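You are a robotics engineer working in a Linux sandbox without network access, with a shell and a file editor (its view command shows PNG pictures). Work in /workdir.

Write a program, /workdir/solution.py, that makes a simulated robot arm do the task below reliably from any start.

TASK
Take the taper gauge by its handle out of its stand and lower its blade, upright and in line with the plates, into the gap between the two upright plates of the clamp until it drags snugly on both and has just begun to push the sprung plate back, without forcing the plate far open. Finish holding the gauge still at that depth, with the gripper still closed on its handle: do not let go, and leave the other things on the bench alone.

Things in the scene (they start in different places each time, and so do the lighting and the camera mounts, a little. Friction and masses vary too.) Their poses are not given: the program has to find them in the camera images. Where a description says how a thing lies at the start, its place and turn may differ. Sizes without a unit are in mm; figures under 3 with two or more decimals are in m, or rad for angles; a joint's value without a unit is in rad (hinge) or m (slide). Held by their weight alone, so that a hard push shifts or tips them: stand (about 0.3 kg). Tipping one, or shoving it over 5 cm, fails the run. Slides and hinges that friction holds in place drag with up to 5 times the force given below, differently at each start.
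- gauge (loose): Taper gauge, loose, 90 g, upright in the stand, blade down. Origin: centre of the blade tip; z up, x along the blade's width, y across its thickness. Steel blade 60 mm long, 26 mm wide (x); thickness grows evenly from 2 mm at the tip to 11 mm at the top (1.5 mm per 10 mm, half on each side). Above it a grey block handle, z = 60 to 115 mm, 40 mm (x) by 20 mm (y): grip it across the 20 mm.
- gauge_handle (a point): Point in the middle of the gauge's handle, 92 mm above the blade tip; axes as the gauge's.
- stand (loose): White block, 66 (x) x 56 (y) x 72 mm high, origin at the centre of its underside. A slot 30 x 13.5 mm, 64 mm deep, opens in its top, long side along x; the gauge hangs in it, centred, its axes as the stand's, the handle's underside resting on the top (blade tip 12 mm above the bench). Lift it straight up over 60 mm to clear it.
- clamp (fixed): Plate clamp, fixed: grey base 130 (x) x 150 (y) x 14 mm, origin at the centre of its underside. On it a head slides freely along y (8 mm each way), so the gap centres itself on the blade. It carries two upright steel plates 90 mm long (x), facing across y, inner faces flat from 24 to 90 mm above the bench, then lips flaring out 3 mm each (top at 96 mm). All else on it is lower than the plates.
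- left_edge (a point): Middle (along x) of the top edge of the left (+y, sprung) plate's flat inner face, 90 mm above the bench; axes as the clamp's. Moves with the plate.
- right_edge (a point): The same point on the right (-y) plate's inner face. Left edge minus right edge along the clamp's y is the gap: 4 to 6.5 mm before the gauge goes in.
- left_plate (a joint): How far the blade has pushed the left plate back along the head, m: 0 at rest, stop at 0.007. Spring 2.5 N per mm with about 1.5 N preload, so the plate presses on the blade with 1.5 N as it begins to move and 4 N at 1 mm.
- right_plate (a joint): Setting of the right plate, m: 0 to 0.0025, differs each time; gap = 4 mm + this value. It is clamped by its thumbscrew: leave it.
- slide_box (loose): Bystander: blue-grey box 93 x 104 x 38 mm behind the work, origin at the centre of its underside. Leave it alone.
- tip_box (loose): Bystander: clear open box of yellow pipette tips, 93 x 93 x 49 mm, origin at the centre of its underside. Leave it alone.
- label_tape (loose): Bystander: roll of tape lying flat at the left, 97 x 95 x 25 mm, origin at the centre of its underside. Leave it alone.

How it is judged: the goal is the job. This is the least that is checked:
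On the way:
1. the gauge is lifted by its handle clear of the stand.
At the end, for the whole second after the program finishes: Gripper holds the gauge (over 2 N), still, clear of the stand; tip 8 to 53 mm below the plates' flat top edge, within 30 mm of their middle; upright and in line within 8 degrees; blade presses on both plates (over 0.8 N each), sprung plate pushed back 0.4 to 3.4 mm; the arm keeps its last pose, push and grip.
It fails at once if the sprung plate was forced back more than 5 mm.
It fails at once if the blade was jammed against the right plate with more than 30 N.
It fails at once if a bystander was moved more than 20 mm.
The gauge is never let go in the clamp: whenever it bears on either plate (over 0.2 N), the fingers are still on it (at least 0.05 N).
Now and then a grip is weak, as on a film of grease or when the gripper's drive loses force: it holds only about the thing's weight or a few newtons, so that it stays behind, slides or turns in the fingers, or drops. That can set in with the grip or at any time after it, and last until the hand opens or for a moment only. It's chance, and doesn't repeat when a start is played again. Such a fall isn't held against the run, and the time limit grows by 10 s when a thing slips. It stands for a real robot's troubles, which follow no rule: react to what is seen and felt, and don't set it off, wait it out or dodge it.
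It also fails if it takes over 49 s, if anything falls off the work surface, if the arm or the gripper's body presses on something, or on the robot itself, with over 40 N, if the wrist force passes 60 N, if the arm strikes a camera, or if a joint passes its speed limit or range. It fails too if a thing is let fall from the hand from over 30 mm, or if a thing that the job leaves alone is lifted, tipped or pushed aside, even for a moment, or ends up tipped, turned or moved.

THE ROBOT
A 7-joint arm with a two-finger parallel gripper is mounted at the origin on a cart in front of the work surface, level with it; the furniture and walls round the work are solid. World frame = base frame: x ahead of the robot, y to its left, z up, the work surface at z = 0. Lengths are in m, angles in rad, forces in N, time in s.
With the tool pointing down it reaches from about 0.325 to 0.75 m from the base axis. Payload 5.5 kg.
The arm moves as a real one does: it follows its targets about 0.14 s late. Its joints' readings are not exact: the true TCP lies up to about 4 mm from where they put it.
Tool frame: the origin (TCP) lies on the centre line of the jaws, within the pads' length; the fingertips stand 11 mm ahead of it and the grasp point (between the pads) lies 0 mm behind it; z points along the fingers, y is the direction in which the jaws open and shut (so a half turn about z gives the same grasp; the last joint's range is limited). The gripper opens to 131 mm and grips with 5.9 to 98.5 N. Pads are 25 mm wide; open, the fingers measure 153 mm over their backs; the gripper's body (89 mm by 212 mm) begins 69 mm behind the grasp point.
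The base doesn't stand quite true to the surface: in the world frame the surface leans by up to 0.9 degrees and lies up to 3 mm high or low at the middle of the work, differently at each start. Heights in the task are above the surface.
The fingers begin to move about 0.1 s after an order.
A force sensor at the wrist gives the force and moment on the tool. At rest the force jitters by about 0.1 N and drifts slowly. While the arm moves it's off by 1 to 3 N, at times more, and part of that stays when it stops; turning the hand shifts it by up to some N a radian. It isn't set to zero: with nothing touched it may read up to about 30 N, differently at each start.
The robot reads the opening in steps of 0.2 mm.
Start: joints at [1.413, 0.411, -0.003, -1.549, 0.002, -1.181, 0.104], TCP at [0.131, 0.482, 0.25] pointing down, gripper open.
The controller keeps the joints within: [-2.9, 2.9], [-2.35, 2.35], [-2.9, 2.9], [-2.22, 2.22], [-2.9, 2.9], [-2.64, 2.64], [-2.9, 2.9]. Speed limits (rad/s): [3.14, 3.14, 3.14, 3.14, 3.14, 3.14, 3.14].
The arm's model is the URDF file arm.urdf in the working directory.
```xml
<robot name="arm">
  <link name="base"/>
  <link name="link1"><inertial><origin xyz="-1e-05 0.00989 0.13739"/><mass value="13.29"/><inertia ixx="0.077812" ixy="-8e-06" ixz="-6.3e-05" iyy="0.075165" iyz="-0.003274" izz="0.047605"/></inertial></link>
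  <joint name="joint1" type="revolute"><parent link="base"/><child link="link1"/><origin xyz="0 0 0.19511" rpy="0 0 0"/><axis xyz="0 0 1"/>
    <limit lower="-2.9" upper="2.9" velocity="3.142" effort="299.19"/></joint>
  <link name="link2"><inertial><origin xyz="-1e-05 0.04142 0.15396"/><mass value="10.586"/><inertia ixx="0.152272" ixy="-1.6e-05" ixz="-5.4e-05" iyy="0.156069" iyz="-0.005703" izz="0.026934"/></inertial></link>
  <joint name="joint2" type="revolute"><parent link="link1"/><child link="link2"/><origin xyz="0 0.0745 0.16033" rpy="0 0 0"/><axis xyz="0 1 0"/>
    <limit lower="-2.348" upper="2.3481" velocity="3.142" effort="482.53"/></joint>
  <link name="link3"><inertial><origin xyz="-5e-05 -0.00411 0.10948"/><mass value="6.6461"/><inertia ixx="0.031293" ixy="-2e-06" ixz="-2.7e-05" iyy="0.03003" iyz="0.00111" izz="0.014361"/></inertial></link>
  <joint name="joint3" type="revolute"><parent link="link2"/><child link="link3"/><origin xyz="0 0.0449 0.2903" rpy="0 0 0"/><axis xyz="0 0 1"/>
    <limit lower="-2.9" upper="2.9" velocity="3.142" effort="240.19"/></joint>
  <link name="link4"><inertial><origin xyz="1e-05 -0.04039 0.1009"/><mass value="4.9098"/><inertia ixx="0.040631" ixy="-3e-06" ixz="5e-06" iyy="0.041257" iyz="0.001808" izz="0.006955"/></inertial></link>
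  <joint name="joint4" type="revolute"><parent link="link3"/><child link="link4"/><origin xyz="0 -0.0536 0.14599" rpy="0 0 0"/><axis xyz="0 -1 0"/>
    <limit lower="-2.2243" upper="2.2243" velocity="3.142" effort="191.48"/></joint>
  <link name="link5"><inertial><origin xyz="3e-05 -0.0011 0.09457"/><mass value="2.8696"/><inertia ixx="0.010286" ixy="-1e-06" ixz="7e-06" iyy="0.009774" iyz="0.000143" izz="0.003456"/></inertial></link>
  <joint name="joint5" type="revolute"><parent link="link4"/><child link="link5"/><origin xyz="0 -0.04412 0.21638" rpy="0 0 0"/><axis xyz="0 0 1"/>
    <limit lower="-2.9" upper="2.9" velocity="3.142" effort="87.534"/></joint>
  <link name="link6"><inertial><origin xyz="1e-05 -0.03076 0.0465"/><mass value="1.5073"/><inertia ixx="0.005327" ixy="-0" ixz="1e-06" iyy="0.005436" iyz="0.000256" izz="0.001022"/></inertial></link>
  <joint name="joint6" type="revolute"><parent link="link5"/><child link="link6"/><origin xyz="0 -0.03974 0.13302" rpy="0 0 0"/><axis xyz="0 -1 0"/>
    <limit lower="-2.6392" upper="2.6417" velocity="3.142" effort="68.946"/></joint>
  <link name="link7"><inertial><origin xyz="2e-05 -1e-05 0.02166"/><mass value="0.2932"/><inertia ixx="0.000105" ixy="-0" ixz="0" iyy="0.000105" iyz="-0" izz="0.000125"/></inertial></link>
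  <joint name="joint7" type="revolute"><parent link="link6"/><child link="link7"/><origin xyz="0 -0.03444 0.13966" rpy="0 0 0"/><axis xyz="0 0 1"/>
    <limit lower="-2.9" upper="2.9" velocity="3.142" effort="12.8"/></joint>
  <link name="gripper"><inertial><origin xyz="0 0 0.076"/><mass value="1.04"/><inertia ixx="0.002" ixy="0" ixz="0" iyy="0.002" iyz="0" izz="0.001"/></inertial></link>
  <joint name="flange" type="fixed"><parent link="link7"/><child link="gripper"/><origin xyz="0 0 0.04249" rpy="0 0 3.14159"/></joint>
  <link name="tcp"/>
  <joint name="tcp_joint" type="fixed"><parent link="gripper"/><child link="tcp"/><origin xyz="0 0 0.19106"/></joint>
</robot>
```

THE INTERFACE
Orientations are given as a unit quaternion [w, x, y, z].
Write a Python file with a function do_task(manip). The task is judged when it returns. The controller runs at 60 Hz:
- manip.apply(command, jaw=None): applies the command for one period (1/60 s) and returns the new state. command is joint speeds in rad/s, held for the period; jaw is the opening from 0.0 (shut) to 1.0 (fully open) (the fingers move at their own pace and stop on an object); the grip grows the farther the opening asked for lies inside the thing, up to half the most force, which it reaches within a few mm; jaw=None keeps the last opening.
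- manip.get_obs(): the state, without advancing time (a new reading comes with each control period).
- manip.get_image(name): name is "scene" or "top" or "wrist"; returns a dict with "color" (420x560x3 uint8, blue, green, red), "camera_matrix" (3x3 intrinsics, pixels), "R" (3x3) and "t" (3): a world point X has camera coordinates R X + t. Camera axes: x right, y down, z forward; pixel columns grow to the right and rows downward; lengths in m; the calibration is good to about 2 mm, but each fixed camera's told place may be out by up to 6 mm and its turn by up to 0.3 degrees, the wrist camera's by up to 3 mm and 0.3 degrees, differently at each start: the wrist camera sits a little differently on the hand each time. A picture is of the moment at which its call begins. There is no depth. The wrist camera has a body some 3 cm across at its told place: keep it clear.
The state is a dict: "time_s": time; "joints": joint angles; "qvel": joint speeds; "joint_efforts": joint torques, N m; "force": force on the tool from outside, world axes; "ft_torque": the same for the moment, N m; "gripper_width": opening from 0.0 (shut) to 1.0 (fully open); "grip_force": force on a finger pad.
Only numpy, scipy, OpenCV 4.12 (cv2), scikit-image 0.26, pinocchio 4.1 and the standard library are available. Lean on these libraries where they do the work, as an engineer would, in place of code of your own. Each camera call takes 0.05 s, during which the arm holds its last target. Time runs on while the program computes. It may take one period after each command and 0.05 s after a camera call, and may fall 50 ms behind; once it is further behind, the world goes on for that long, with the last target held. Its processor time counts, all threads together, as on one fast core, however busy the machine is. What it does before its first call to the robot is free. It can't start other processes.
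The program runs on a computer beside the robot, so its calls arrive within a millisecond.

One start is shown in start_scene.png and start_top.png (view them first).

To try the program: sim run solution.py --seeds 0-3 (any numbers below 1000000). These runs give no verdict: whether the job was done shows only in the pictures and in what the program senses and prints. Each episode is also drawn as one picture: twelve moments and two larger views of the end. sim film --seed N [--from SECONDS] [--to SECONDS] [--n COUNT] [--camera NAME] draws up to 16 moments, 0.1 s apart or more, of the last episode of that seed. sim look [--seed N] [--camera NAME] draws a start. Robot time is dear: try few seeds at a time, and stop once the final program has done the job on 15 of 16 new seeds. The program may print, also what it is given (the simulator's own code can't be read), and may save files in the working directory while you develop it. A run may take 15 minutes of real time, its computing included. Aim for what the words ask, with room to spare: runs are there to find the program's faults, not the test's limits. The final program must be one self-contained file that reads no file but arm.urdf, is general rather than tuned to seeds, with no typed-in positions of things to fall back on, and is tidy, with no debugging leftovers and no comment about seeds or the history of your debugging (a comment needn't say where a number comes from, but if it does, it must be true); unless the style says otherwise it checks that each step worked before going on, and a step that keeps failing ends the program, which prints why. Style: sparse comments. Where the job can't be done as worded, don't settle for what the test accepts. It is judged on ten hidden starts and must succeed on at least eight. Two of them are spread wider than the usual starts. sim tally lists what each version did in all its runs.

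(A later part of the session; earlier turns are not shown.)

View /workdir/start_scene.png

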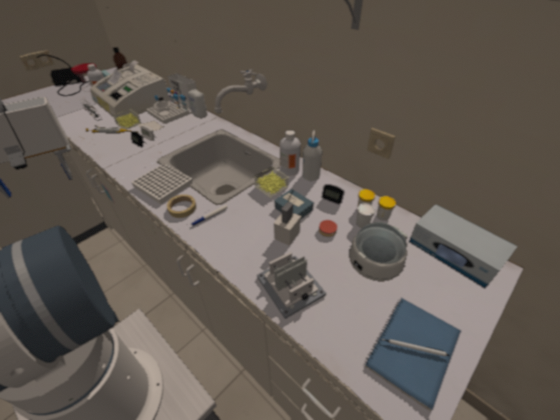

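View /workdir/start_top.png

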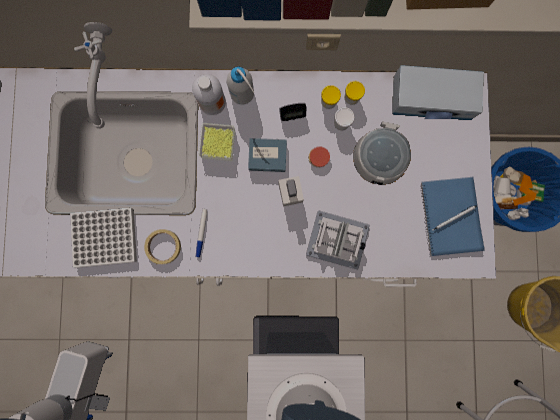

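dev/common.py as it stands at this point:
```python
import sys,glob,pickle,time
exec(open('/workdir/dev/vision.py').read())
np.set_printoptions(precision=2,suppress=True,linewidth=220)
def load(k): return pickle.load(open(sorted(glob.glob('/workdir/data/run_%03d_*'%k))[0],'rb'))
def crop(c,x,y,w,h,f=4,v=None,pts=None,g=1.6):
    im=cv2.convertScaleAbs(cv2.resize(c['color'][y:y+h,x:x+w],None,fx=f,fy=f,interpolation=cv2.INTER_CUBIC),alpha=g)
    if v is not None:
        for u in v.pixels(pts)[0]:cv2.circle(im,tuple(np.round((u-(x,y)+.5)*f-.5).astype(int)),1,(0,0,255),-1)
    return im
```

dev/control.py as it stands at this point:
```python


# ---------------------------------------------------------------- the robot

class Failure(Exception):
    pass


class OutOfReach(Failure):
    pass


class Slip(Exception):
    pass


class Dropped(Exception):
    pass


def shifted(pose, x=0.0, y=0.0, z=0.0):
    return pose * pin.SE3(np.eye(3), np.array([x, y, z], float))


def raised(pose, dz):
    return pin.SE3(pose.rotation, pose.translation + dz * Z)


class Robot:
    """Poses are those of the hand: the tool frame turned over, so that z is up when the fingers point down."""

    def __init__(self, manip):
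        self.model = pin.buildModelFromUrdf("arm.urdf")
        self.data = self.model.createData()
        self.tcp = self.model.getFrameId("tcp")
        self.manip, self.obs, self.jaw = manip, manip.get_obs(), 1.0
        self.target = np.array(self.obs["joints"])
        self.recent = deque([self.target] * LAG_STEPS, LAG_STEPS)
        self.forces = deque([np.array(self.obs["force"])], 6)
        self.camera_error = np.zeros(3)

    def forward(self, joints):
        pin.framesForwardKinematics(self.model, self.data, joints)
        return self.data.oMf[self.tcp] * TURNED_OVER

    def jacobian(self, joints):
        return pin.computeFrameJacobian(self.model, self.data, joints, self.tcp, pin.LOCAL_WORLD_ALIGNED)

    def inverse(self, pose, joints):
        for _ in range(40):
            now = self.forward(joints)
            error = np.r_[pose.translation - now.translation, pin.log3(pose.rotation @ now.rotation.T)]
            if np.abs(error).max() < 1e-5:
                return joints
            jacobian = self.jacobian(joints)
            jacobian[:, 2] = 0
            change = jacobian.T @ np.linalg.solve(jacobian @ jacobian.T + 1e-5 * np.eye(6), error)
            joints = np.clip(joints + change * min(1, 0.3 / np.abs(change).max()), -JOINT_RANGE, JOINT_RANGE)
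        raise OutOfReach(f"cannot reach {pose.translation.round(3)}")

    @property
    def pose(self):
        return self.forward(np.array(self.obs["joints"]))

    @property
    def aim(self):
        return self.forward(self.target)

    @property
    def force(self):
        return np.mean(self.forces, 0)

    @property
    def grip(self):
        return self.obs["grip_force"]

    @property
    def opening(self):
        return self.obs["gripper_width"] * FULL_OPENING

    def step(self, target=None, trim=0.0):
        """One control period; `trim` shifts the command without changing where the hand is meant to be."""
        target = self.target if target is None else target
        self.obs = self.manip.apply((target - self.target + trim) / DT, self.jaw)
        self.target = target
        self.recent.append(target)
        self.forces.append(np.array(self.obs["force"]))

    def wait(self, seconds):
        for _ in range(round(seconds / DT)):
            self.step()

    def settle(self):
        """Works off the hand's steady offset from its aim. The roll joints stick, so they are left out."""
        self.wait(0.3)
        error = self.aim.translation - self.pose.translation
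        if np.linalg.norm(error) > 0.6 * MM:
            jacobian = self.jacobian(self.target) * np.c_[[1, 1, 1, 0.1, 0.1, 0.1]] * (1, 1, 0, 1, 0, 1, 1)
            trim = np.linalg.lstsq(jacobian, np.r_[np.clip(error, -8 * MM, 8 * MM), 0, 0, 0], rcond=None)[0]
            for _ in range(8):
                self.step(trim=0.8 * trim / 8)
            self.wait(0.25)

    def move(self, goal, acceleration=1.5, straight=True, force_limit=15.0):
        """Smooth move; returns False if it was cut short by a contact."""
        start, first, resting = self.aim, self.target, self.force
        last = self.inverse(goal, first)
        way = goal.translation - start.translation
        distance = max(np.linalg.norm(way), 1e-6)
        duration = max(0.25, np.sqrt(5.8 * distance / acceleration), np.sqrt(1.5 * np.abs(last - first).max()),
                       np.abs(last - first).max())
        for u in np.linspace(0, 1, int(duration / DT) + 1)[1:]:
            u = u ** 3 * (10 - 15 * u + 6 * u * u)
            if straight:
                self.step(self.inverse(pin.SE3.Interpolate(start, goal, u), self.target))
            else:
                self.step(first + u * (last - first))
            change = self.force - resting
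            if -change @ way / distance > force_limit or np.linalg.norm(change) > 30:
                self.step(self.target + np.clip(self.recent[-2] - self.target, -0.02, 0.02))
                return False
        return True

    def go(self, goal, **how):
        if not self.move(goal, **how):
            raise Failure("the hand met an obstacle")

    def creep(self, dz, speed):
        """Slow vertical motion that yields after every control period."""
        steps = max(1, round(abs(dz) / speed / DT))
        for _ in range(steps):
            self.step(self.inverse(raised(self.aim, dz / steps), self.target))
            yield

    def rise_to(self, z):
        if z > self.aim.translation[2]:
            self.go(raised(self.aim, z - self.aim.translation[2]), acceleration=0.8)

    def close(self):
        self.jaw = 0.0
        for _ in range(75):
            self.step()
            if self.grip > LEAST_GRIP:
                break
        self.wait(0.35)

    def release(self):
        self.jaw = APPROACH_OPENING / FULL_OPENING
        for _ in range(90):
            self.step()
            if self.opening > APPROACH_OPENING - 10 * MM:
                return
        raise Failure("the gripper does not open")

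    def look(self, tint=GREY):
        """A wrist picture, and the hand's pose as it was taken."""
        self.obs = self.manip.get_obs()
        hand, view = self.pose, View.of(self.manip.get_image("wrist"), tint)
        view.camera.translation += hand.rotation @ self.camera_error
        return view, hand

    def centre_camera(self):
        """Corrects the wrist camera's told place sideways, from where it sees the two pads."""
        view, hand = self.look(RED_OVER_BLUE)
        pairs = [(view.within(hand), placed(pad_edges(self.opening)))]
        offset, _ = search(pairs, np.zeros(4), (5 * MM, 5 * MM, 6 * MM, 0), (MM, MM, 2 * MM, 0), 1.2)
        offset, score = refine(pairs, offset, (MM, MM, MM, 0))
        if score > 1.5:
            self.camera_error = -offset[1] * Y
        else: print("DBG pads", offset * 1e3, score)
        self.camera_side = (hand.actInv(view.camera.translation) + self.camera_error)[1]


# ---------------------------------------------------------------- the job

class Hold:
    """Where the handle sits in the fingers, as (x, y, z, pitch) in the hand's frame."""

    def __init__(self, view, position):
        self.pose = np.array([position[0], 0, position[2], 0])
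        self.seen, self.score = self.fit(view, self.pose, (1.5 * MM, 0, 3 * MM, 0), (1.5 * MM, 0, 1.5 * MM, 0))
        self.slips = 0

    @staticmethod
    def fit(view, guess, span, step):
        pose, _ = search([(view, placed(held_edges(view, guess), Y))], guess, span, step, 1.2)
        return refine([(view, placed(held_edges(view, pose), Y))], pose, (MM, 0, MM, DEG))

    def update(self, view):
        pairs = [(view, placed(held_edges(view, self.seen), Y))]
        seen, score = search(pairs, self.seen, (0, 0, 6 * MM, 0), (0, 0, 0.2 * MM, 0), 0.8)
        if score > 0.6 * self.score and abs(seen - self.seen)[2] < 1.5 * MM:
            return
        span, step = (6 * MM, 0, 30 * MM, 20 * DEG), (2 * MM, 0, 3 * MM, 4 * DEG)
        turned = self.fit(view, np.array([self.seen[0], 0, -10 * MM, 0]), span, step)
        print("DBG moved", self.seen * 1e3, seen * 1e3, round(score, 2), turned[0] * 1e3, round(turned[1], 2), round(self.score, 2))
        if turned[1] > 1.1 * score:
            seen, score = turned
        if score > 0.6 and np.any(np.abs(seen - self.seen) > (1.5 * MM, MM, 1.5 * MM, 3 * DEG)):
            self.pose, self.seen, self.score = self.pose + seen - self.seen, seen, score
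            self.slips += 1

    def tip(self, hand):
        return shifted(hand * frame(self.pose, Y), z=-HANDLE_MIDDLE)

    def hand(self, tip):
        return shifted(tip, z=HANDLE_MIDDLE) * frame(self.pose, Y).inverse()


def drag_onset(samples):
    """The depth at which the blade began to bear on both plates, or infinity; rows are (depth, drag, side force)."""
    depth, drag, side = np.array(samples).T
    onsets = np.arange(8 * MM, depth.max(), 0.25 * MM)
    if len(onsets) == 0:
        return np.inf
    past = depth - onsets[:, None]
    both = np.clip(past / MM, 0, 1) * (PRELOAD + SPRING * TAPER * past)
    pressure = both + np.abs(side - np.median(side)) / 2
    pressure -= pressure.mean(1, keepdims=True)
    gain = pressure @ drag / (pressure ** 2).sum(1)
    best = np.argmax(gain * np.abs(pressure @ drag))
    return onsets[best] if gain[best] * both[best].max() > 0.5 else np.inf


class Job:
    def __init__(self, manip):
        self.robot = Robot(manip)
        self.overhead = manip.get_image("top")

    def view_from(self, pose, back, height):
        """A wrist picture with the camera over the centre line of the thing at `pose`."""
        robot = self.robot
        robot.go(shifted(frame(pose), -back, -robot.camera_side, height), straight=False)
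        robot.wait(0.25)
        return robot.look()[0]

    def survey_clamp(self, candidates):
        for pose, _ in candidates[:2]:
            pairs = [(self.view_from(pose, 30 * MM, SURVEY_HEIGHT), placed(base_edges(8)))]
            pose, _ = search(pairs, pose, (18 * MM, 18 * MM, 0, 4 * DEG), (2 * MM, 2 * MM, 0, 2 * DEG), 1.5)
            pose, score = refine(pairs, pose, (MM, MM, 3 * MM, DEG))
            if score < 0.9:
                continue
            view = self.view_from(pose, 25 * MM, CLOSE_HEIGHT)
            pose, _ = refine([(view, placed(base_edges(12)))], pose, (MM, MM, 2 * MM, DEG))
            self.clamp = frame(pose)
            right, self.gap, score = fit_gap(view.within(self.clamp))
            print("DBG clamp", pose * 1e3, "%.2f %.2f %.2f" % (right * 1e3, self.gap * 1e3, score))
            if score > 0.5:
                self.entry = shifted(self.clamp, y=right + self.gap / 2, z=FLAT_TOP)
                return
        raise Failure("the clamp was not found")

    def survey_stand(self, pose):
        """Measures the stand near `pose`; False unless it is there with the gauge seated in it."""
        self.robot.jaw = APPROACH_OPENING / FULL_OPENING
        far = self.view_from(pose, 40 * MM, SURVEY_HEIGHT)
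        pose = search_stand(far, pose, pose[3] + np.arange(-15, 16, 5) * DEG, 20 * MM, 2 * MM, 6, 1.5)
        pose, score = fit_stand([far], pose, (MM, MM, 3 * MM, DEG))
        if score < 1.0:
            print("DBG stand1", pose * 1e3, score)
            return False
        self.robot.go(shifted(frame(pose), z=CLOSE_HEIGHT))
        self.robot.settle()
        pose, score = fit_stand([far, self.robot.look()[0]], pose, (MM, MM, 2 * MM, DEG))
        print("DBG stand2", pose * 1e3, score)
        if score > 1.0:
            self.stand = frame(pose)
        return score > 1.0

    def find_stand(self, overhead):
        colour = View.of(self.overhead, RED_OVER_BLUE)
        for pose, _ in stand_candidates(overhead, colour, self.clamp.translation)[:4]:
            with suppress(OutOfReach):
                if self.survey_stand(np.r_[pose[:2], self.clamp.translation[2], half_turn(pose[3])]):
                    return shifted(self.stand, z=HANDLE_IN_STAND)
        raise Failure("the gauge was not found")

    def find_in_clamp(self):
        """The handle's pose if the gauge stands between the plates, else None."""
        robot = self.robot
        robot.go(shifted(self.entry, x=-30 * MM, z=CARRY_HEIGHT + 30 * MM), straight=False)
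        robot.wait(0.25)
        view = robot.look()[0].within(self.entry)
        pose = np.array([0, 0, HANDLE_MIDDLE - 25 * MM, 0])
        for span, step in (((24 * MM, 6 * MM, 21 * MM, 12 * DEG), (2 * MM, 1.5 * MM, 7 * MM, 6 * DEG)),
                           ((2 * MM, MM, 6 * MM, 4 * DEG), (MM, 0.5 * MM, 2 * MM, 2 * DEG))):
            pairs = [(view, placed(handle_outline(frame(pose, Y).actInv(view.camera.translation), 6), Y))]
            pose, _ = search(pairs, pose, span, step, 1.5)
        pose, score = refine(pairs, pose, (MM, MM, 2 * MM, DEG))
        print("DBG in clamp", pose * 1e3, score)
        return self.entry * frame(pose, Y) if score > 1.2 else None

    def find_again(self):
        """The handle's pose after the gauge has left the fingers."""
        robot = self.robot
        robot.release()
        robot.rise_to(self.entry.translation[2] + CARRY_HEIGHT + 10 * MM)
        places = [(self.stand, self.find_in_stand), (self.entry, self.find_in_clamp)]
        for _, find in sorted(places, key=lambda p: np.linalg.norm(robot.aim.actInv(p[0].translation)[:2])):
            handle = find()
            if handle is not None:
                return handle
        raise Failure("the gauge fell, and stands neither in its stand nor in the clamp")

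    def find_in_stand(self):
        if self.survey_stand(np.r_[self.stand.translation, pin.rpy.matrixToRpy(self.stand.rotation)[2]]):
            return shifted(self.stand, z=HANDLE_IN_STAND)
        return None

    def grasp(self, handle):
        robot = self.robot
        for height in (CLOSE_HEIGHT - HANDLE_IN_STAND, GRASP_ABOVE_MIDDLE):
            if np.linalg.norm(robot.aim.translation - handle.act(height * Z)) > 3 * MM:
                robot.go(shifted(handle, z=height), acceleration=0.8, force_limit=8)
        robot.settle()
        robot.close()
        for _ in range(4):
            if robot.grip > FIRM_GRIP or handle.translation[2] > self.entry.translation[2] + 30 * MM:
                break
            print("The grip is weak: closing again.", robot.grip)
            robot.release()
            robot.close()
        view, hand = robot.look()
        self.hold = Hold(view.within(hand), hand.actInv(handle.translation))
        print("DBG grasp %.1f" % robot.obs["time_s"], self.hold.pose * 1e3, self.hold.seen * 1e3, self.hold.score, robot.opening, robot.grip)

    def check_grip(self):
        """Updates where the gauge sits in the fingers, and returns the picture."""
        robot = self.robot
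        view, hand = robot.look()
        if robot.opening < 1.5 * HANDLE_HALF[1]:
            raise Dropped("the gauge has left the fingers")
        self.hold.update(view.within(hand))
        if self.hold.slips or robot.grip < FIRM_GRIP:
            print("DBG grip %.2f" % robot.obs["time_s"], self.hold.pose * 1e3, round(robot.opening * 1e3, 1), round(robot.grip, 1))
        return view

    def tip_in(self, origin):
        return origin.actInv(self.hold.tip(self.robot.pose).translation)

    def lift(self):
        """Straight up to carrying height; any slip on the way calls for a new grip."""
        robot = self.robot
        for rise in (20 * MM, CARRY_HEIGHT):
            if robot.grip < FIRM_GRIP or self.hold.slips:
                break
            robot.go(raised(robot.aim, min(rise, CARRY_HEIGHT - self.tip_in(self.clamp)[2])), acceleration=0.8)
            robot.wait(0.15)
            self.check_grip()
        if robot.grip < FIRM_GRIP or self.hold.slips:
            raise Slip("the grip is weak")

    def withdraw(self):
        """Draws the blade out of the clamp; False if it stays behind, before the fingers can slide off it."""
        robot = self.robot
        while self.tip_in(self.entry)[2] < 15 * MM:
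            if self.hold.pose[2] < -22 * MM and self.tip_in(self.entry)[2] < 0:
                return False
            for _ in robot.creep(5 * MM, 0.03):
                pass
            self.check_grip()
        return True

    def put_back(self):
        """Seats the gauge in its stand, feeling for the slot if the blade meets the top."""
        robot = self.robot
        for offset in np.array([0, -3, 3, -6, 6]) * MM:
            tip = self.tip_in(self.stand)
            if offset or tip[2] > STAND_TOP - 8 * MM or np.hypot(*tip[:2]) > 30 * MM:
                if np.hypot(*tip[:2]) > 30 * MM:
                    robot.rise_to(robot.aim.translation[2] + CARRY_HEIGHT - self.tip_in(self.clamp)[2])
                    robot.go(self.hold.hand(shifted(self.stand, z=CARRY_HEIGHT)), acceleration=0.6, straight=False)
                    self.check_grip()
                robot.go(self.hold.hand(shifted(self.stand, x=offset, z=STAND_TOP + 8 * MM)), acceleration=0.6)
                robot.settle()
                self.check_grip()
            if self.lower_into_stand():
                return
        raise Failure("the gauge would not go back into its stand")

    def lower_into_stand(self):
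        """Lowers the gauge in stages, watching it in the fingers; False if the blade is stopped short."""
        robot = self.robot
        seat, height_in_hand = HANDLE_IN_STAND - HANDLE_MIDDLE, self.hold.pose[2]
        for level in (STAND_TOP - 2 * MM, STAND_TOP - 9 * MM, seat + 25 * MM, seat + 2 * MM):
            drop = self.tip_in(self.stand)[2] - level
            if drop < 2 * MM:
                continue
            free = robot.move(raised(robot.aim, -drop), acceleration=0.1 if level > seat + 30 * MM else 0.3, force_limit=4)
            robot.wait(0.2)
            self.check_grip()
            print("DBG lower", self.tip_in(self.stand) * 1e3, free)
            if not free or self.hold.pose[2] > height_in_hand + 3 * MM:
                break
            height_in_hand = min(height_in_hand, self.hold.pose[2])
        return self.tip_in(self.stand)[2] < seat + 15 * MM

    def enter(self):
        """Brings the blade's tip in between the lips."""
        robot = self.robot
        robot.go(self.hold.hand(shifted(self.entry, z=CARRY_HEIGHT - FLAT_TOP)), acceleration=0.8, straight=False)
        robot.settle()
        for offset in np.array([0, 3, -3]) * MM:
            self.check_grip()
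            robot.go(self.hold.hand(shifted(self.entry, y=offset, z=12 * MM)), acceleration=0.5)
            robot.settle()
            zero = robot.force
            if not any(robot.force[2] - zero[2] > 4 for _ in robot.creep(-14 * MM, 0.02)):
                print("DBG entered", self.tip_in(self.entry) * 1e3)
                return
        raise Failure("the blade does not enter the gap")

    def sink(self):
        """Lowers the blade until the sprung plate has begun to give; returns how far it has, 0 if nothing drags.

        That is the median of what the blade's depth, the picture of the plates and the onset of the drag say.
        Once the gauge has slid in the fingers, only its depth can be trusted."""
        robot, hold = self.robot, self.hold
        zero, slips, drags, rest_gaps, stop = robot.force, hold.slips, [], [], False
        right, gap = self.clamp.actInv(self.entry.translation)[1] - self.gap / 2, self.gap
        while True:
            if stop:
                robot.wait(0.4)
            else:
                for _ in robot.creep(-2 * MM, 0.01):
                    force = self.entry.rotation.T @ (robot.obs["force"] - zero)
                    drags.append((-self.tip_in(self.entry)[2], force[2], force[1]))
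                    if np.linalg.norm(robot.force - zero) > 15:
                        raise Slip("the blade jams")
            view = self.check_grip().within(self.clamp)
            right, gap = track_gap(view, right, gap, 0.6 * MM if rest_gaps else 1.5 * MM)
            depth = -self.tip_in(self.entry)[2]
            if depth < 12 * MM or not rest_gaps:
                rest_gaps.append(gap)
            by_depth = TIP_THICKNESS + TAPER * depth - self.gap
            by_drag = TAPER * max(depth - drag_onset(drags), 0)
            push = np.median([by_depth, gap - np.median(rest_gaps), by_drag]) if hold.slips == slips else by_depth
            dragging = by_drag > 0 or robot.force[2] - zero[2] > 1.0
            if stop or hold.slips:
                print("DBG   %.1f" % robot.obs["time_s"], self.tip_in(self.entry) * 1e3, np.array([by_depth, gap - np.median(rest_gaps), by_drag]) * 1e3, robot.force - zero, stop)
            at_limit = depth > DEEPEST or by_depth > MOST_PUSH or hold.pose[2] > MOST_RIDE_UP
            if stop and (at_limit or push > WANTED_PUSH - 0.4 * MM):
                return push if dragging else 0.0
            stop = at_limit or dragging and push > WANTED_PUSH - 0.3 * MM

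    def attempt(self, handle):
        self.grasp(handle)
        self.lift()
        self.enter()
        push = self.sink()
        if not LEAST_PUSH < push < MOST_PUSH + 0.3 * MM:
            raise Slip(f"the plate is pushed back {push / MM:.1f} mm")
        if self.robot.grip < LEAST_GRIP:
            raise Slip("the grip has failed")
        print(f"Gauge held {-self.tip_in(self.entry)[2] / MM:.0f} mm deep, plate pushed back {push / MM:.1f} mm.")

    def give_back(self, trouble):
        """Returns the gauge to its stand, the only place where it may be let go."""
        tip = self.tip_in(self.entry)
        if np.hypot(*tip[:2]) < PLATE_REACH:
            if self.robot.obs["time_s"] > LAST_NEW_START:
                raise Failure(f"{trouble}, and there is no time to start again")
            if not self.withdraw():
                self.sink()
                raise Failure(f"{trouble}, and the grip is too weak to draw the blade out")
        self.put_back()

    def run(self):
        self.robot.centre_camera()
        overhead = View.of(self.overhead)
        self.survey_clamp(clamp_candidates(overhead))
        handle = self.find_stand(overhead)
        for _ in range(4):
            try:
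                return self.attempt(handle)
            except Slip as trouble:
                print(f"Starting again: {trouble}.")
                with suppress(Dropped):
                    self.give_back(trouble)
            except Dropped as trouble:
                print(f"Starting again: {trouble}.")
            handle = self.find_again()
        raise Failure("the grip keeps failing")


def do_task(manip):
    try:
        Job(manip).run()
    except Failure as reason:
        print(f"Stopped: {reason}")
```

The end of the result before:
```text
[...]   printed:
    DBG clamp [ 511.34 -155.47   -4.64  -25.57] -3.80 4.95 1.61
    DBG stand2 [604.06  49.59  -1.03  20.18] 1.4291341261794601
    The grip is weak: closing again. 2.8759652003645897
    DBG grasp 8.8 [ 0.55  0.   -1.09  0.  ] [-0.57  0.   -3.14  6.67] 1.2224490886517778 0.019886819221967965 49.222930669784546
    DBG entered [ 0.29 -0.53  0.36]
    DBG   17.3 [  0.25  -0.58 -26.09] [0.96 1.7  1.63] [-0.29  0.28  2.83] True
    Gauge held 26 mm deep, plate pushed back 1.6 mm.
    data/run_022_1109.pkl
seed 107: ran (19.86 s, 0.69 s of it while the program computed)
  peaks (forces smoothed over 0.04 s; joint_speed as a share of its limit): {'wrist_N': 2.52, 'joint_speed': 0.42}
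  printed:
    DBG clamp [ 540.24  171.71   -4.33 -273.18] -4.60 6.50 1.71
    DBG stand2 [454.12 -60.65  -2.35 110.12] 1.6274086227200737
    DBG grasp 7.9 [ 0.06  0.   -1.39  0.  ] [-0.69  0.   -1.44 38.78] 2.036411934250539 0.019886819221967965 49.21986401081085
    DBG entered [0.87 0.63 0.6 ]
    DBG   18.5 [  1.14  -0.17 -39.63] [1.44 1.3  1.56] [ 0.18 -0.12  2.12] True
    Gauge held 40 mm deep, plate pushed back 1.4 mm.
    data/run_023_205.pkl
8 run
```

```bash
cd /workdir; python3 - <<'E'
import re
s=open('dev/vision.py').read()+open('dev/control.py').read()
s=s.replace('        else: print("DBG pads", offset * 1e3, score)\n','')
s=re.sub(r'\n +if [^\n]*:\n +print\("DBG (?:grip|  )[^\n]*','',s)
s=re.sub(r'\n +print\("DBG[^\n]*','',s)
s=s.replace('closing again.", robot.grip)','closing again.")')
open('solution.py','w').write(s)
E
cat -n solution.py; awk 'length>120' solution.py
```

```text
     1	from collections import deque
     2	from contextlib import suppress
     3	
     4	import cv2
     5	import numpy as np
     6	import pinocchio as pin
     7	from scipy.optimize import minimize
     8	from scipy.spatial.transform import Rotation
     9	from skimage.feature import peak_local_max
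    10	
    11	cv2.setNumThreads(1)
    12	
    13	MM = 1e-3
    14	DEG = np.pi / 180
    15	X, Y, Z = np.eye(3)
    16	
    17	HANDLE_HALF = np.array([20, 10, 27.5]) * MM
    18	HANDLE_MIDDLE = 87.5 * MM
    19	HANDLE_ROUNDING = 2.5 * MM
    20	STAND_HALF = np.array([33, 28]) * MM
    21	STAND_TOP = 72 * MM
    22	HANDLE_IN_STAND = 12 * MM + HANDLE_MIDDLE
    23	BASE_HALF = np.array([65, 75]) * MM
    24	BASE_TOP = 13 * MM
    25	SCREW_AT = np.array([55, 65, 16.5]) * MM
    26	SCREW_RADIUS = 4.3 * MM
    27	FLAT_TOP, PLATE_TOP = 90 * MM, 96 * MM
    28	PLATE_THICKNESS, PLATE_REACH, LIP = 5.8 * MM, 44 * MM, 3 * MM
    29	LEAST_GAP, MOST_GAP = 4 * MM, 6.5 * MM
    30	WALL_FACES, WALL_TOP = (46.4 * MM, 53.8 * MM), 72 * MM
    31	ROD_AT = (22 * MM, 57 * MM)
    32	PAD_HALF_WIDTH = 12.5 * MM
    33	PAD_TIP = 11 * MM
    34	BLADE_HALF_WIDTH = 13 * MM
    35	LAST_FREE_ROW = 322
    36	GREY, RED_OVER_BLUE = (1 / 3, 1 / 3, 1 / 3), (-1, 0, 1)
    37	TIP_THICKNESS, TAPER = 2 * MM, 0.15
    38	PRELOAD, SPRING = 1.5, 2.5 / MM
    39	
    40	DT, LAG_STEPS = 1 / 60, 8
    41	JOINT_RANGE = np.array([2.9, 2.35, 2.9, 2.22, 2.9, 2.64, 2.9]) - 0.08
    42	TURNED_OVER = pin.SE3(np.diag([1.0, -1.0, -1.0]), np.zeros(3))
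    43	FULL_OPENING = 131 * MM
    44	
    45	SURVEY_HEIGHT, CLOSE_HEIGHT = 215 * MM, 160 * MM
    46	CARRY_HEIGHT = 120 * MM
    47	APPROACH_OPENING = 60 * MM
    48	GRASP_ABOVE_MIDDLE = 2 * MM
    49	FIRM_GRIP, LEAST_GRIP = 46.0, 2.5
    50	WANTED_PUSH, LEAST_PUSH, MOST_PUSH = 1.4 * MM, 0.7 * MM, 2.6 * MM
    51	LAST_NEW_START = 30.0
    52	DEEPEST, MOST_RIDE_UP = 46 * MM, 18 * MM
    53	
    54	
    55	# ---------------------------------------------------------------- edge models
    56	
    57	def line(a, b, count, signed=False):
    58	    """Edge samples as rows (point, tangent, signed); a signed edge is dark on its left as seen by the camera."""
    59	    a, b = np.asarray(a, float), np.asarray(b, float)
    60	    points = a + np.outer((np.arange(count) + 0.5) / count, b - a)
    61	    return np.c_[points, np.tile((b - a) / np.linalg.norm(b - a), (count, 1)), np.full(count, signed)]
    62	
    63	
    64	def rectangle(half, z, count, signed=False):
    65	    corners = [(half[0] * i, half[1] * j, z) for i, j in ((1, 1), (-1, 1), (-1, -1), (1, -1))]
    66	    return np.vstack([line(corners[k - 1], corners[k], count, signed) for k in range(4)])
    67	
    68	
    69	def dark_disc(centre, radius, count):
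    70	    a = np.arange(count) * 2 * np.pi / count
    71	    return np.c_[centre + radius * np.c_[np.cos(a), np.sin(a), 0 * a], -np.sin(a), np.cos(a), 0 * a, np.ones(count)]
    72	
    73	
    74	def handle_outline(eye, count):
    75	    """Silhouette of the dark, rounded handle seen from `eye`, in the frame of the handle's middle."""
    76	    half, rows = HANDLE_HALF - HANDLE_ROUNDING, []
    77	    for axis in range(3):
    78	        u, v, w = np.roll(np.eye(3), -axis, 0)
    79	        for a, b in ((v, w), (v, -w), (-v, w), (-v, -w)):
    80	            middle = (a + b) * half
    81	            sight = middle - eye
    82	            if (sight @ a) * (sight @ b) < 0:
    83	                normal = (sight @ v) * w - (sight @ w) * v
    84	                normal /= np.linalg.norm(normal)
    85	                side = np.sign(normal @ (a + b))
    86	                middle, reach = middle + side * normal * HANDLE_ROUNDING, -side * u * half
    87	                rows.append(line(middle - reach, middle + reach, count, True))
    88	    return np.vstack(rows)
    89	
    90	
    91	def stand_edges(eye, count):
    92	    outline = handle_outline(eye - HANDLE_IN_STAND * Z, count)
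    93	    outline[:, 2] += HANDLE_IN_STAND
    94	    return np.vstack([outline, rectangle(STAND_HALF, STAND_TOP, count)])
    95	
    96	
    97	def held_edges(view, pose):
    98	    """What the wrist camera sees of a gauge held at `pose` in the hand's frame."""
    99	    held = frame(pose, Y)
   100	    edges = handle_outline(held.actInv(view.camera.translation), 14)
   101	    edges[:, 6] = np.abs(edges[:, 4]) > 0.9
   102	    x, y, z = HANDLE_HALF
   103	    r = HANDLE_ROUNDING
   104	    edges = np.vstack([edges, line((x - r / 3, r - y, z - r / 3), (x - r / 3, y - r, z - r / 3), 6),
   105	                       line((BLADE_HALF_WIDTH, 3 * MM, -60 * MM), (BLADE_HALF_WIDTH, 1 * MM, -HANDLE_MIDDLE), 8)])
   106	    points = edges[:, :3] @ held.rotation.T + held.translation
   107	    behind_finger = (edges[:, 1] < r - y) & (points[:, 0] < PAD_HALF_WIDTH - 4 * MM)
   108	    return edges[~behind_finger & (view.pixels(points)[:, 1] < LAST_FREE_ROW)]
   109	
   110	
   111	def pad_edges(opening):
   112	    """Tip and rear edges of the pads' inner faces in the hand's frame."""
   113	    rows = []
   114	    for y in (opening / 2, -opening / 2):
   115	        corners = [(PAD_HALF_WIDTH, y, -PAD_TIP), (-PAD_HALF_WIDTH, y, -PAD_TIP), (-PAD_HALF_WIDTH, y, PAD_TIP)]
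   116	        corners = corners[::-1] if y > 0 else corners
   117	        rows += [line(a, b, 16, True) for a, b in zip(corners, corners[1:])]
   118	    return np.vstack(rows)
   119	
   120	
   121	def base_edges(count):
   122	    screws = [dark_disc(SCREW_AT * (i, j, 1), SCREW_RADIUS, count) for i in (1, -1) for j in (1, -1)]
   123	    return np.vstack(screws + [rectangle(BASE_HALF, BASE_TOP, count, True)])
   124	
   125	
   126	def along_plate(y, z, start, end, signed=False):
   127	    return line((start, y, z), (end, y, z), round(abs(end - start) / (2 * MM)), signed)
   128	
   129	
   130	def clamp_edges(count):
   131	    y = LEAST_GAP / 2 + PLATE_THICKNESS + MM
   132	    plates = [line((-PLATE_REACH, side, PLATE_TOP), (PLATE_REACH, side, PLATE_TOP), count) for side in (y, -y)]
   133	    return np.vstack([base_edges(count), *plates])
   134	
   135	
   136	def head_edges():
   137	    """The light tops of the two end walls of the clamp's head."""
   138	    return np.vstack([along_plate(side * y, WALL_TOP, -side * end, side * end, True)
   139	                      for y, end in zip(WALL_FACES, (-30 * MM, 30 * MM)) for side in (1, -1)])
   140	
   141	
   142	def rod_end(rod, eye, z):
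   143	    """Where a dark guide rod, seen from `eye`, is cut off by the right plate's back at height z."""
   144	    share = (eye[2] - z) / (eye[2] - ROD_AT[1])
   145	    x = eye[0] + (rod * ROD_AT[0] - eye[0]) * share
   146	    return line((x + 1.5 * MM, -PLATE_THICKNESS, z), (x - 1.5 * MM, -PLATE_THICKNESS, z), 5, True)
   147	
   148	
   149	def turn(axis, angle):
   150	    return Rotation.from_rotvec(np.multiply.outer(angle, axis)).as_matrix()
   151	
   152	
   153	def placed(edges, axis=Z):
   154	    """Model with the parameters (x, y, z, turn about `axis`)."""
   155	    def model(params):
   156	        rotation = turn(axis, params[:, 3]).transpose(0, 2, 1)
   157	        return edges[:, :3] @ rotation + params[:, None, :3], edges[:, 3:6] @ rotation, edges[:, 6] > 0
   158	    return model
   159	
   160	
   161	def frame(pose, axis=Z):
   162	    return pin.SE3(turn(axis, pose[3]), np.array(pose[:3]))
   163	
   164	
   165	# ---------------------------------------------------------------- edge fitting
   166	
   167	class View:
   168	    """A picture, with its camera's pose in the frame that models are given in."""
   169	
   170	    def __init__(self, shade, matrix, camera):
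   171	        self.shade, self.matrix, self.camera = shade, matrix, camera
   172	        self.gradients = {}
   173	
   174	    @classmethod
   175	    def of(cls, shot, tint=GREY):
   176	        shade = np.log(shot["color"].astype(np.float32) + 10) @ np.float32(tint)
   177	        camera = pin.SE3(np.array(shot["R"], float), np.array(shot["t"], float)).inverse()
   178	        return cls(shade, np.array(shot["camera_matrix"], float), camera)
   179	
   180	    def within(self, origin):
   181	        return View(self.shade, self.matrix, origin.inverse() * self.camera)
   182	
   183	    def homogeneous(self, vectors):
   184	        return vectors @ (self.camera.rotation @ self.matrix.T)
   185	
   186	    def pixels(self, points):
   187	        h = self.homogeneous(points - self.camera.translation)
   188	        return (h[..., :2] / h[..., 2:]).astype(np.float32)
   189	
   190	    def shades(self, points):
   191	        return cv2.remap(self.shade, self.pixels(points), None, cv2.INTER_LINEAR)
   192	
   193	    def support(self, points, tangents, signed, blur):
   194	        """How well each of a batch of models lies on the picture's edges."""
   195	        if blur not in self.gradients:
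   196	            smooth = cv2.GaussianBlur(self.shade, None, blur)
   197	            self.gradients[blur] = cv2.merge([cv2.Scharr(smooth, -1, *d, scale=blur / 32) for d in ((1, 0), (0, 1))])
   198	        at, h = self.pixels(points), self.homogeneous(tangents)
   199	        tx, ty = h[..., 0] - at[..., 0] * h[..., 2], h[..., 1] - at[..., 1] * h[..., 2]
   200	        g = cv2.remap(self.gradients[blur], at, None, cv2.INTER_CUBIC if blur < 1 else cv2.INTER_LINEAR)
   201	        across, along = g[..., 1] * tx - g[..., 0] * ty, g[..., 0] * tx + g[..., 1] * ty
   202	        edge = (np.where(signed, across, np.abs(across)) - np.abs(along)) / np.hypot(tx, ty)
   203	        return np.log1p(np.maximum(edge, 0) / 0.02).mean(1)
   204	
   205	
   206	def total_support(pairs, params, blur):
   207	    return np.mean([view.support(*model(params), blur) for view, model in pairs], 0)
   208	
   209	
   210	def search(pairs, guess, span, step, blur):
   211	    """Best parameters on a grid, for a list of (view, model)."""
   212	    axes = [g + np.arange(-round(s / d), round(s / d) + 1) * d if s else [g] for g, s, d in zip(guess, span, step)]
   213	    grid = np.stack(np.meshgrid(*axes), -1).reshape(-1, len(guess))
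   214	    score = np.concatenate([total_support(pairs, grid[k:k + 500], blur) for k in range(0, len(grid), 500)])
   215	    return grid[score.argmax()], score.max()
   216	
   217	
   218	def refine(pairs, guess, step, blur=0.8):
   219	    """Local optimum near `guess`; parameters whose step is zero stay fixed."""
   220	    basis = np.diag(step)[np.flatnonzero(step)]
   221	    n = len(basis)
   222	    best = minimize(lambda u: -total_support(pairs, (guess + u @ basis)[None], blur)[0], np.zeros(n),
   223	                    method="Nelder-Mead",
   224	                    options=dict(initial_simplex=np.vstack([np.zeros(n), np.eye(n)]), xatol=0.05, fatol=1e-3))
   225	    return guess + best.x @ basis, -best.fun
   226	
   227	
   228	def slide(view, edges, guess, span):
   229	    """Best shift of the edges along y, and its score."""
   230	    pose, score = search([(view, placed(edges))], (0, guess, 0, 0), (0, span, 0, 0), (0, 0.05 * MM, 0, 0), 0.7)
   231	    return pose[1], score
   232	
   233	
   234	# ---------------------------------------------------------------- finding things
   235	
   236	def plan_view(view, z, cell):
   237	    """The picture redrawn on the level plane at height z, over the arm's reach."""
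   238	    x, y = np.meshgrid(np.arange(0.25, 0.85, cell), np.arange(-0.55, 0.55, cell), indexing="ij")
   239	    points = np.stack([x, y, np.full_like(x, z)], -1)
   240	    reach = np.hypot(x, y)
   241	    return cv2.remap(view.shade, view.pixels(points), None, cv2.INTER_LINEAR), points, (reach > 0.3) & (reach < 0.76)
   242	
   243	
   244	def half_turn(angle):
   245	    return (angle + np.pi / 2) % np.pi - np.pi / 2
   246	
   247	
   248	def fit_overhead(view, edges, place, span):
   249	    pair = [(view, placed(edges))]
   250	    pose, _ = search(pair, (*place[:2], 0, 0), (span, span, 0, 90 * DEG), (4 * MM, 4 * MM, 0, 7.5 * DEG), 1.0)
   251	    pose, score = search(pair, pose, (3 * MM, 3 * MM, 0, 6 * DEG), (1.5 * MM, 1.5 * MM, 0, 2 * DEG), 0.7)
   252	    return np.r_[pose[:3], half_turn(pose[3])], score
   253	
   254	
   255	def clamp_candidates(view):
   256	    """Clamp poses that fit the overhead picture, best first, tried where the bench is rich in edges."""
   257	    cell = 3 * MM
   258	    plan, points, reachable = plan_view(view, 2 * BASE_TOP, cell)
   259	    edges = np.minimum(np.hypot(*np.gradient(plan)), 0.1)
   260	    density = cv2.GaussianBlur(edges, None, 35 * MM / cell)
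   261	    peaks = peak_local_max(density * reachable, min_distance=8, num_peaks=8)
   262	    found = [fit_overhead(view, clamp_edges(5), place, 24 * MM) for place in points[tuple(peaks.T)]]
   263	    return sorted(found, key=lambda f: -f[1])
   264	
   265	
   266	def search_stand(view, place, yaws, span, step, count, blur):
   267	    """Best stand pose near `place`; the silhouette changes with the turn, so each turn gets a model of its own."""
   268	    found = []
   269	    for yaw in yaws:
   270	        pose = np.r_[place[:3], yaw]
   271	        edges = stand_edges(view.within(frame(pose)).camera.translation, count)
   272	        found.append(search([(view, placed(edges))], pose, (span, span, 0, 0), (step, step, 0, 0), blur))
   273	    return max(found, key=lambda f: f[1])[0]
   274	
   275	
   276	def fit_stand(views, pose, step, count=10, blur=0.8):
   277	    pairs = [(view, placed(stand_edges(view.within(frame(pose)).camera.translation, count))) for view in views]
   278	    return refine(pairs, pose, step, blur)
   279	
   280	
   281	def stand_candidates(view, colour, clamp):
   282	    """Stand poses that fit the overhead picture, best first, tried at dark, colourless spots of the handle's size."""
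   283	    cell, top = 3 * MM, HANDLE_IN_STAND + HANDLE_HALF[2]
   284	    plan, points, reachable = plan_view(view, top, cell)
   285	    hue = plan_view(colour, top, cell)[0]
   286	    free = reachable & (np.linalg.norm(points[..., :2] - clamp[:2], axis=-1) > 0.1)
   287	    bench = np.median(plan[free])
   288	    tinted = cv2.GaussianBlur(np.abs(hue - np.median(hue[free])), None, 6 * MM / cell) > 0.35
   289	    darkness = cv2.GaussianBlur(plan, None, 16 * MM / cell) - cv2.GaussianBlur(plan, None, 9 * MM / cell)
   290	    peaks = peak_local_max(darkness * free, min_distance=5, num_peaks=60)
   291	    peaks = peaks[~tinted[tuple(peaks.T)]][:32]
   292	    handle, surround = rectangle(0.5 * HANDLE_HALF, top, 4), rectangle(0.8 * STAND_HALF, STAND_TOP, 6)
   293	    found = []
   294	    for place in points[tuple(peaks.T)]:
   295	        pose = search_stand(view, place * (1, 1, 0), np.arange(-90, 90, 15) * DEG, 15 * MM, 3 * MM, 3, 1.0)
   296	        pose, score = fit_stand([view], pose, (2 * MM, 2 * MM, 0, 4 * DEG), 4, 0.7)
   297	        grey, white = (view.shades(placed(face)(pose[None])[0]) for face in (handle, surround))
   298	        too_dark = max(bench - np.percentile(white, 60), 0) + max(bench - np.median(grey) - 1, 0)
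< truncated lines 299-529 >
...tes, or infinity; rows are (depth, drag, side force)."""
   530	    depth, drag, side = np.array(samples).T
   531	    onsets = np.arange(8 * MM, depth.max(), 0.25 * MM)
   532	    if len(onsets) == 0:
   533	        return np.inf
   534	    past = depth - onsets[:, None]
   535	    both = np.clip(past / MM, 0, 1) * (PRELOAD + SPRING * TAPER * past)
   536	    pressure = both + np.abs(side - np.median(side)) / 2
   537	    pressure -= pressure.mean(1, keepdims=True)
   538	    gain = pressure @ drag / (pressure ** 2).sum(1)
   539	    best = np.argmax(gain * np.abs(pressure @ drag))
   540	    return onsets[best] if gain[best] * both[best].max() > 0.5 else np.inf
   541	
   542	
   543	class Job:
   544	    def __init__(self, manip):
   545	        self.robot = Robot(manip)
   546	        self.overhead = manip.get_image("top")
   547	
   548	    def view_from(self, pose, back, height):
   549	        """A wrist picture with the camera over the centre line of the thing at `pose`."""
   550	        robot = self.robot
   551	        robot.go(shifted(frame(pose), -back, -robot.camera_side, height), straight=False)
   552	        robot.wait(0.25)
   553	        return robot.look()[0]
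   554	
   555	    def survey_clamp(self, candidates):
   556	        for pose, _ in candidates[:2]:
   557	            pairs = [(self.view_from(pose, 30 * MM, SURVEY_HEIGHT), placed(base_edges(8)))]
   558	            pose, _ = search(pairs, pose, (18 * MM, 18 * MM, 0, 4 * DEG), (2 * MM, 2 * MM, 0, 2 * DEG), 1.5)
   559	            pose, score = refine(pairs, pose, (MM, MM, 3 * MM, DEG))
   560	            if score < 0.9:
   561	                continue
   562	            view = self.view_from(pose, 25 * MM, CLOSE_HEIGHT)
   563	            pose, _ = refine([(view, placed(base_edges(12)))], pose, (MM, MM, 2 * MM, DEG))
   564	            self.clamp = frame(pose)
   565	            right, self.gap, score = fit_gap(view.within(self.clamp))
   566	            if score > 0.5:
   567	                self.entry = shifted(self.clamp, y=right + self.gap / 2, z=FLAT_TOP)
   568	                return
   569	        raise Failure("the clamp was not found")
   570	
   571	    def survey_stand(self, pose):
   572	        """Measures the stand near `pose`; False unless it is there with the gauge seated in it."""
   573	        self.robot.jaw = APPROACH_OPENING / FULL_OPENING
   574	        far = self.view_from(pose, 40 * MM, SURVEY_HEIGHT)
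   575	        pose = search_stand(far, pose, pose[3] + np.arange(-15, 16, 5) * DEG, 20 * MM, 2 * MM, 6, 1.5)
   576	        pose, score = fit_stand([far], pose, (MM, MM, 3 * MM, DEG))
   577	        if score < 1.0:
   578	            return False
   579	        self.robot.go(shifted(frame(pose), z=CLOSE_HEIGHT))
   580	        self.robot.settle()
   581	        pose, score = fit_stand([far, self.robot.look()[0]], pose, (MM, MM, 2 * MM, DEG))
   582	        if score > 1.0:
   583	            self.stand = frame(pose)
   584	        return score > 1.0
   585	
   586	    def find_stand(self, overhead):
   587	        colour = View.of(self.overhead, RED_OVER_BLUE)
   588	        for pose, _ in stand_candidates(overhead, colour, self.clamp.translation)[:4]:
   589	            with suppress(OutOfReach):
   590	                if self.survey_stand(np.r_[pose[:2], self.clamp.translation[2], half_turn(pose[3])]):
   591	                    return shifted(self.stand, z=HANDLE_IN_STAND)
   592	        raise Failure("the gauge was not found")
   593	
   594	    def find_in_clamp(self):
   595	        """The handle's pose if the gauge stands between the plates, else None."""
   596	        robot = self.robot
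   597	        robot.go(shifted(self.entry, x=-30 * MM, z=CARRY_HEIGHT + 30 * MM), straight=False)
   598	        robot.wait(0.25)
   599	        view = robot.look()[0].within(self.entry)
   600	        pose = np.array([0, 0, HANDLE_MIDDLE - 25 * MM, 0])
   601	        for span, step in (((24 * MM, 6 * MM, 21 * MM, 12 * DEG), (2 * MM, 1.5 * MM, 7 * MM, 6 * DEG)),
   602	                           ((2 * MM, MM, 6 * MM, 4 * DEG), (MM, 0.5 * MM, 2 * MM, 2 * DEG))):
   603	            pairs = [(view, placed(handle_outline(frame(pose, Y).actInv(view.camera.translation), 6), Y))]
   604	            pose, _ = search(pairs, pose, span, step, 1.5)
   605	        pose, score = refine(pairs, pose, (MM, MM, 2 * MM, DEG))
   606	        return self.entry * frame(pose, Y) if score > 1.2 else None
   607	
   608	    def find_again(self):
   609	        """The handle's pose after the gauge has left the fingers."""
   610	        robot = self.robot
   611	        robot.release()
   612	        robot.rise_to(self.entry.translation[2] + CARRY_HEIGHT + 10 * MM)
   613	        places = [(self.stand, self.find_in_stand), (self.entry, self.find_in_clamp)]
   614	        for _, find in sorted(places, key=lambda p: np.linalg.norm(robot.aim.actInv(p[0].translation)[:2])):
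   615	            handle = find()
   616	            if handle is not None:
   617	                return handle
   618	        raise Failure("the gauge fell, and stands neither in its stand nor in the clamp")
   619	
   620	    def find_in_stand(self):
   621	        if self.survey_stand(np.r_[self.stand.translation, pin.rpy.matrixToRpy(self.stand.rotation)[2]]):
   622	            return shifted(self.stand, z=HANDLE_IN_STAND)
   623	        return None
   624	
   625	    def grasp(self, handle):
   626	        robot = self.robot
   627	        for height in (CLOSE_HEIGHT - HANDLE_IN_STAND, GRASP_ABOVE_MIDDLE):
   628	            if np.linalg.norm(robot.aim.translation - handle.act(height * Z)) > 3 * MM:
   629	                robot.go(shifted(handle, z=height), acceleration=0.8, force_limit=8)
   630	        robot.settle()
   631	        robot.close()
   632	        for _ in range(4):
   633	            if robot.grip > FIRM_GRIP or handle.translation[2] > self.entry.translation[2] + 30 * MM:
   634	                break
   635	            print("The grip is weak: closing again.")
   636	            robot.release()
   637	            robot.close()
   638	        view, hand = robot.look()
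   639	        self.hold = Hold(view.within(hand), hand.actInv(handle.translation))
   640	
   641	    def check_grip(self):
   642	        """Updates where the gauge sits in the fingers, and returns the picture."""
   643	        robot = self.robot
   644	        view, hand = robot.look()
   645	        if robot.opening < 1.5 * HANDLE_HALF[1]:
   646	            raise Dropped("the gauge has left the fingers")
   647	        self.hold.update(view.within(hand))
   648	        return view
   649	
   650	    def tip_in(self, origin):
   651	        return origin.actInv(self.hold.tip(self.robot.pose).translation)
   652	
   653	    def lift(self):
   654	        """Straight up to carrying height; any slip on the way calls for a new grip."""
   655	        robot = self.robot
   656	        for rise in (20 * MM, CARRY_HEIGHT):
   657	            if robot.grip < FIRM_GRIP or self.hold.slips:
   658	                break
   659	            robot.go(raised(robot.aim, min(rise, CARRY_HEIGHT - self.tip_in(self.clamp)[2])), acceleration=0.8)
   660	            robot.wait(0.15)
   661	            self.check_grip()
   662	        if robot.grip < FIRM_GRIP or self.hold.slips:
   663	            raise Slip("the grip is weak")
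   664	
   665	    def withdraw(self):
   666	        """Draws the blade out of the clamp; False if it stays behind, before the fingers can slide off it."""
   667	        robot = self.robot
   668	        while self.tip_in(self.entry)[2] < 15 * MM:
   669	            if self.hold.pose[2] < -22 * MM and self.tip_in(self.entry)[2] < 0:
   670	                return False
   671	            for _ in robot.creep(5 * MM, 0.03):
   672	                pass
   673	            self.check_grip()
   674	        return True
   675	
   676	    def put_back(self):
   677	        """Seats the gauge in its stand, feeling for the slot if the blade meets the top."""
   678	        robot = self.robot
   679	        for offset in np.array([0, -3, 3, -6, 6]) * MM:
   680	            tip = self.tip_in(self.stand)
   681	            if offset or tip[2] > STAND_TOP - 8 * MM or np.hypot(*tip[:2]) > 30 * MM:
   682	                if np.hypot(*tip[:2]) > 30 * MM:
   683	                    robot.rise_to(robot.aim.translation[2] + CARRY_HEIGHT - self.tip_in(self.clamp)[2])
   684	                    robot.go(self.hold.hand(shifted(self.stand, z=CARRY_HEIGHT)), acceleration=0.6, straight=False)
   685	                    self.check_grip()
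   686	                robot.go(self.hold.hand(shifted(self.stand, x=offset, z=STAND_TOP + 8 * MM)), acceleration=0.6)
   687	                robot.settle()
   688	                self.check_grip()
   689	            if self.lower_into_stand():
   690	                return
   691	        raise Failure("the gauge would not go back into its stand")
   692	
   693	    def lower_into_stand(self):
   694	        """Lowers the gauge in stages, watching it in the fingers; False if the blade is stopped short."""
   695	        robot = self.robot
   696	        seat, height_in_hand = HANDLE_IN_STAND - HANDLE_MIDDLE, self.hold.pose[2]
   697	        for level in (STAND_TOP - 2 * MM, STAND_TOP - 9 * MM, seat + 25 * MM, seat + 2 * MM):
   698	            drop = self.tip_in(self.stand)[2] - level
   699	            if drop < 2 * MM:
   700	                continue
   701	            free = robot.move(raised(robot.aim, -drop), acceleration=0.1 if level > seat + 30 * MM else 0.3, force_limit=4)
   702	            robot.wait(0.2)
   703	            self.check_grip()
   704	            if not free or self.hold.pose[2] > height_in_hand + 3 * MM:
   705	                break
   706	            height_in_hand = min(height_in_hand, self.hold.pose[2])
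   707	        return self.tip_in(self.stand)[2] < seat + 15 * MM
   708	
   709	    def enter(self):
   710	        """Brings the blade's tip in between the lips."""
   711	        robot = self.robot
   712	        robot.go(self.hold.hand(shifted(self.entry, z=CARRY_HEIGHT - FLAT_TOP)), acceleration=0.8, straight=False)
   713	        robot.settle()
   714	        for offset in np.array([0, 3, -3]) * MM:
   715	            self.check_grip()
   716	            robot.go(self.hold.hand(shifted(self.entry, y=offset, z=12 * MM)), acceleration=0.5)
   717	            robot.settle()
   718	            zero = robot.force
   719	            if not any(robot.force[2] - zero[2] > 4 for _ in robot.creep(-14 * MM, 0.02)):
   720	                return
   721	        raise Failure("the blade does not enter the gap")
   722	
   723	    def sink(self):
   724	        """Lowers the blade until the sprung plate has begun to give; returns how far it has, 0 if nothing drags.
   725	
   726	        That is the median of what the blade's depth, the picture of the plates and the onset of the drag say.
   727	        Once the gauge has slid in the fingers, only its depth can be trusted."""
   728	        robot, hold = self.robot, self.hold
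   729	        zero, slips, drags, rest_gaps, stop = robot.force, hold.slips, [], [], False
   730	        right, gap = self.clamp.actInv(self.entry.translation)[1] - self.gap / 2, self.gap
   731	        while True:
   732	            if stop:
   733	                robot.wait(0.4)
   734	            else:
   735	                for _ in robot.creep(-2 * MM, 0.01):
   736	                    force = self.entry.rotation.T @ (robot.obs["force"] - zero)
   737	                    drags.append((-self.tip_in(self.entry)[2], force[2], force[1]))
   738	                    if np.linalg.norm(robot.force - zero) > 15:
   739	                        raise Slip("the blade jams")
   740	            view = self.check_grip().within(self.clamp)
   741	            right, gap = track_gap(view, right, gap, 0.6 * MM if rest_gaps else 1.5 * MM)
   742	            depth = -self.tip_in(self.entry)[2]
   743	            if depth < 12 * MM or not rest_gaps:
   744	                rest_gaps.append(gap)
   745	            by_depth = TIP_THICKNESS + TAPER * depth - self.gap
   746	            by_drag = TAPER * max(depth - drag_onset(drags), 0)
   747	            push = np.median([by_depth, gap - np.median(rest_gaps), by_drag]) if hold.slips == slips else by_depth
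   748	            dragging = by_drag > 0 or robot.force[2] - zero[2] > 1.0
   749	            at_limit = depth > DEEPEST or by_depth > MOST_PUSH or hold.pose[2] > MOST_RIDE_UP
   750	            if stop and (at_limit or push > WANTED_PUSH - 0.4 * MM):
   751	                return push if dragging else 0.0
   752	            stop = at_limit or dragging and push > WANTED_PUSH - 0.3 * MM
   753	
   754	    def attempt(self, handle):
   755	        self.grasp(handle)
   756	        self.lift()
   757	        self.enter()
   758	        push = self.sink()
   759	        if not LEAST_PUSH < push < MOST_PUSH + 0.3 * MM:
   760	            raise Slip(f"the plate is pushed back {push / MM:.1f} mm")
   761	        if self.robot.grip < LEAST_GRIP:
   762	            raise Slip("the grip has failed")
   763	        print(f"Gauge held {-self.tip_in(self.entry)[2] / MM:.0f} mm deep, plate pushed back {push / MM:.1f} mm.")
   764	
   765	    def give_back(self, trouble):
   766	        """Returns the gauge to its stand, the only place where it may be let go."""
   767	        tip = self.tip_in(self.entry)
   768	        if np.hypot(*tip[:2]) < PLATE_REACH:
   769	            if self.robot.obs["time_s"] > LAST_NEW_START:
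   770	                raise Failure(f"{trouble}, and there is no time to start again")
   771	            if not self.withdraw():
   772	                self.sink()
   773	                raise Failure(f"{trouble}, and the grip is too weak to draw the blade out")
   774	        self.put_back()
   775	
   776	    def run(self):
   777	        self.robot.centre_camera()
   778	        overhead = View.of(self.overhead)
   779	        self.survey_clamp(clamp_candidates(overhead))
   780	        handle = self.find_stand(overhead)
   781	        for _ in range(4):
   782	            try:
   783	                return self.attempt(handle)
   784	            except Slip as trouble:
   785	                print(f"Starting again: {trouble}.")
   786	                with suppress(Dropped):
   787	                    self.give_back(trouble)
   788	            except Dropped as trouble:
   789	                print(f"Starting again: {trouble}.")
   790	            handle = self.find_again()
   791	        raise Failure("the grip keeps failing")
   792	
   793	
   794	def do_task(manip):
   795	    try:
   796	        Job(manip).run()
   797	    except Failure as reason:
   798	        print(f"Stopped: {reason}")
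            free = robot.move(raised(robot.aim, -drop), acceleration=0.1 if level > seat + 30 * MM else 0.3, force_limit=4)
```

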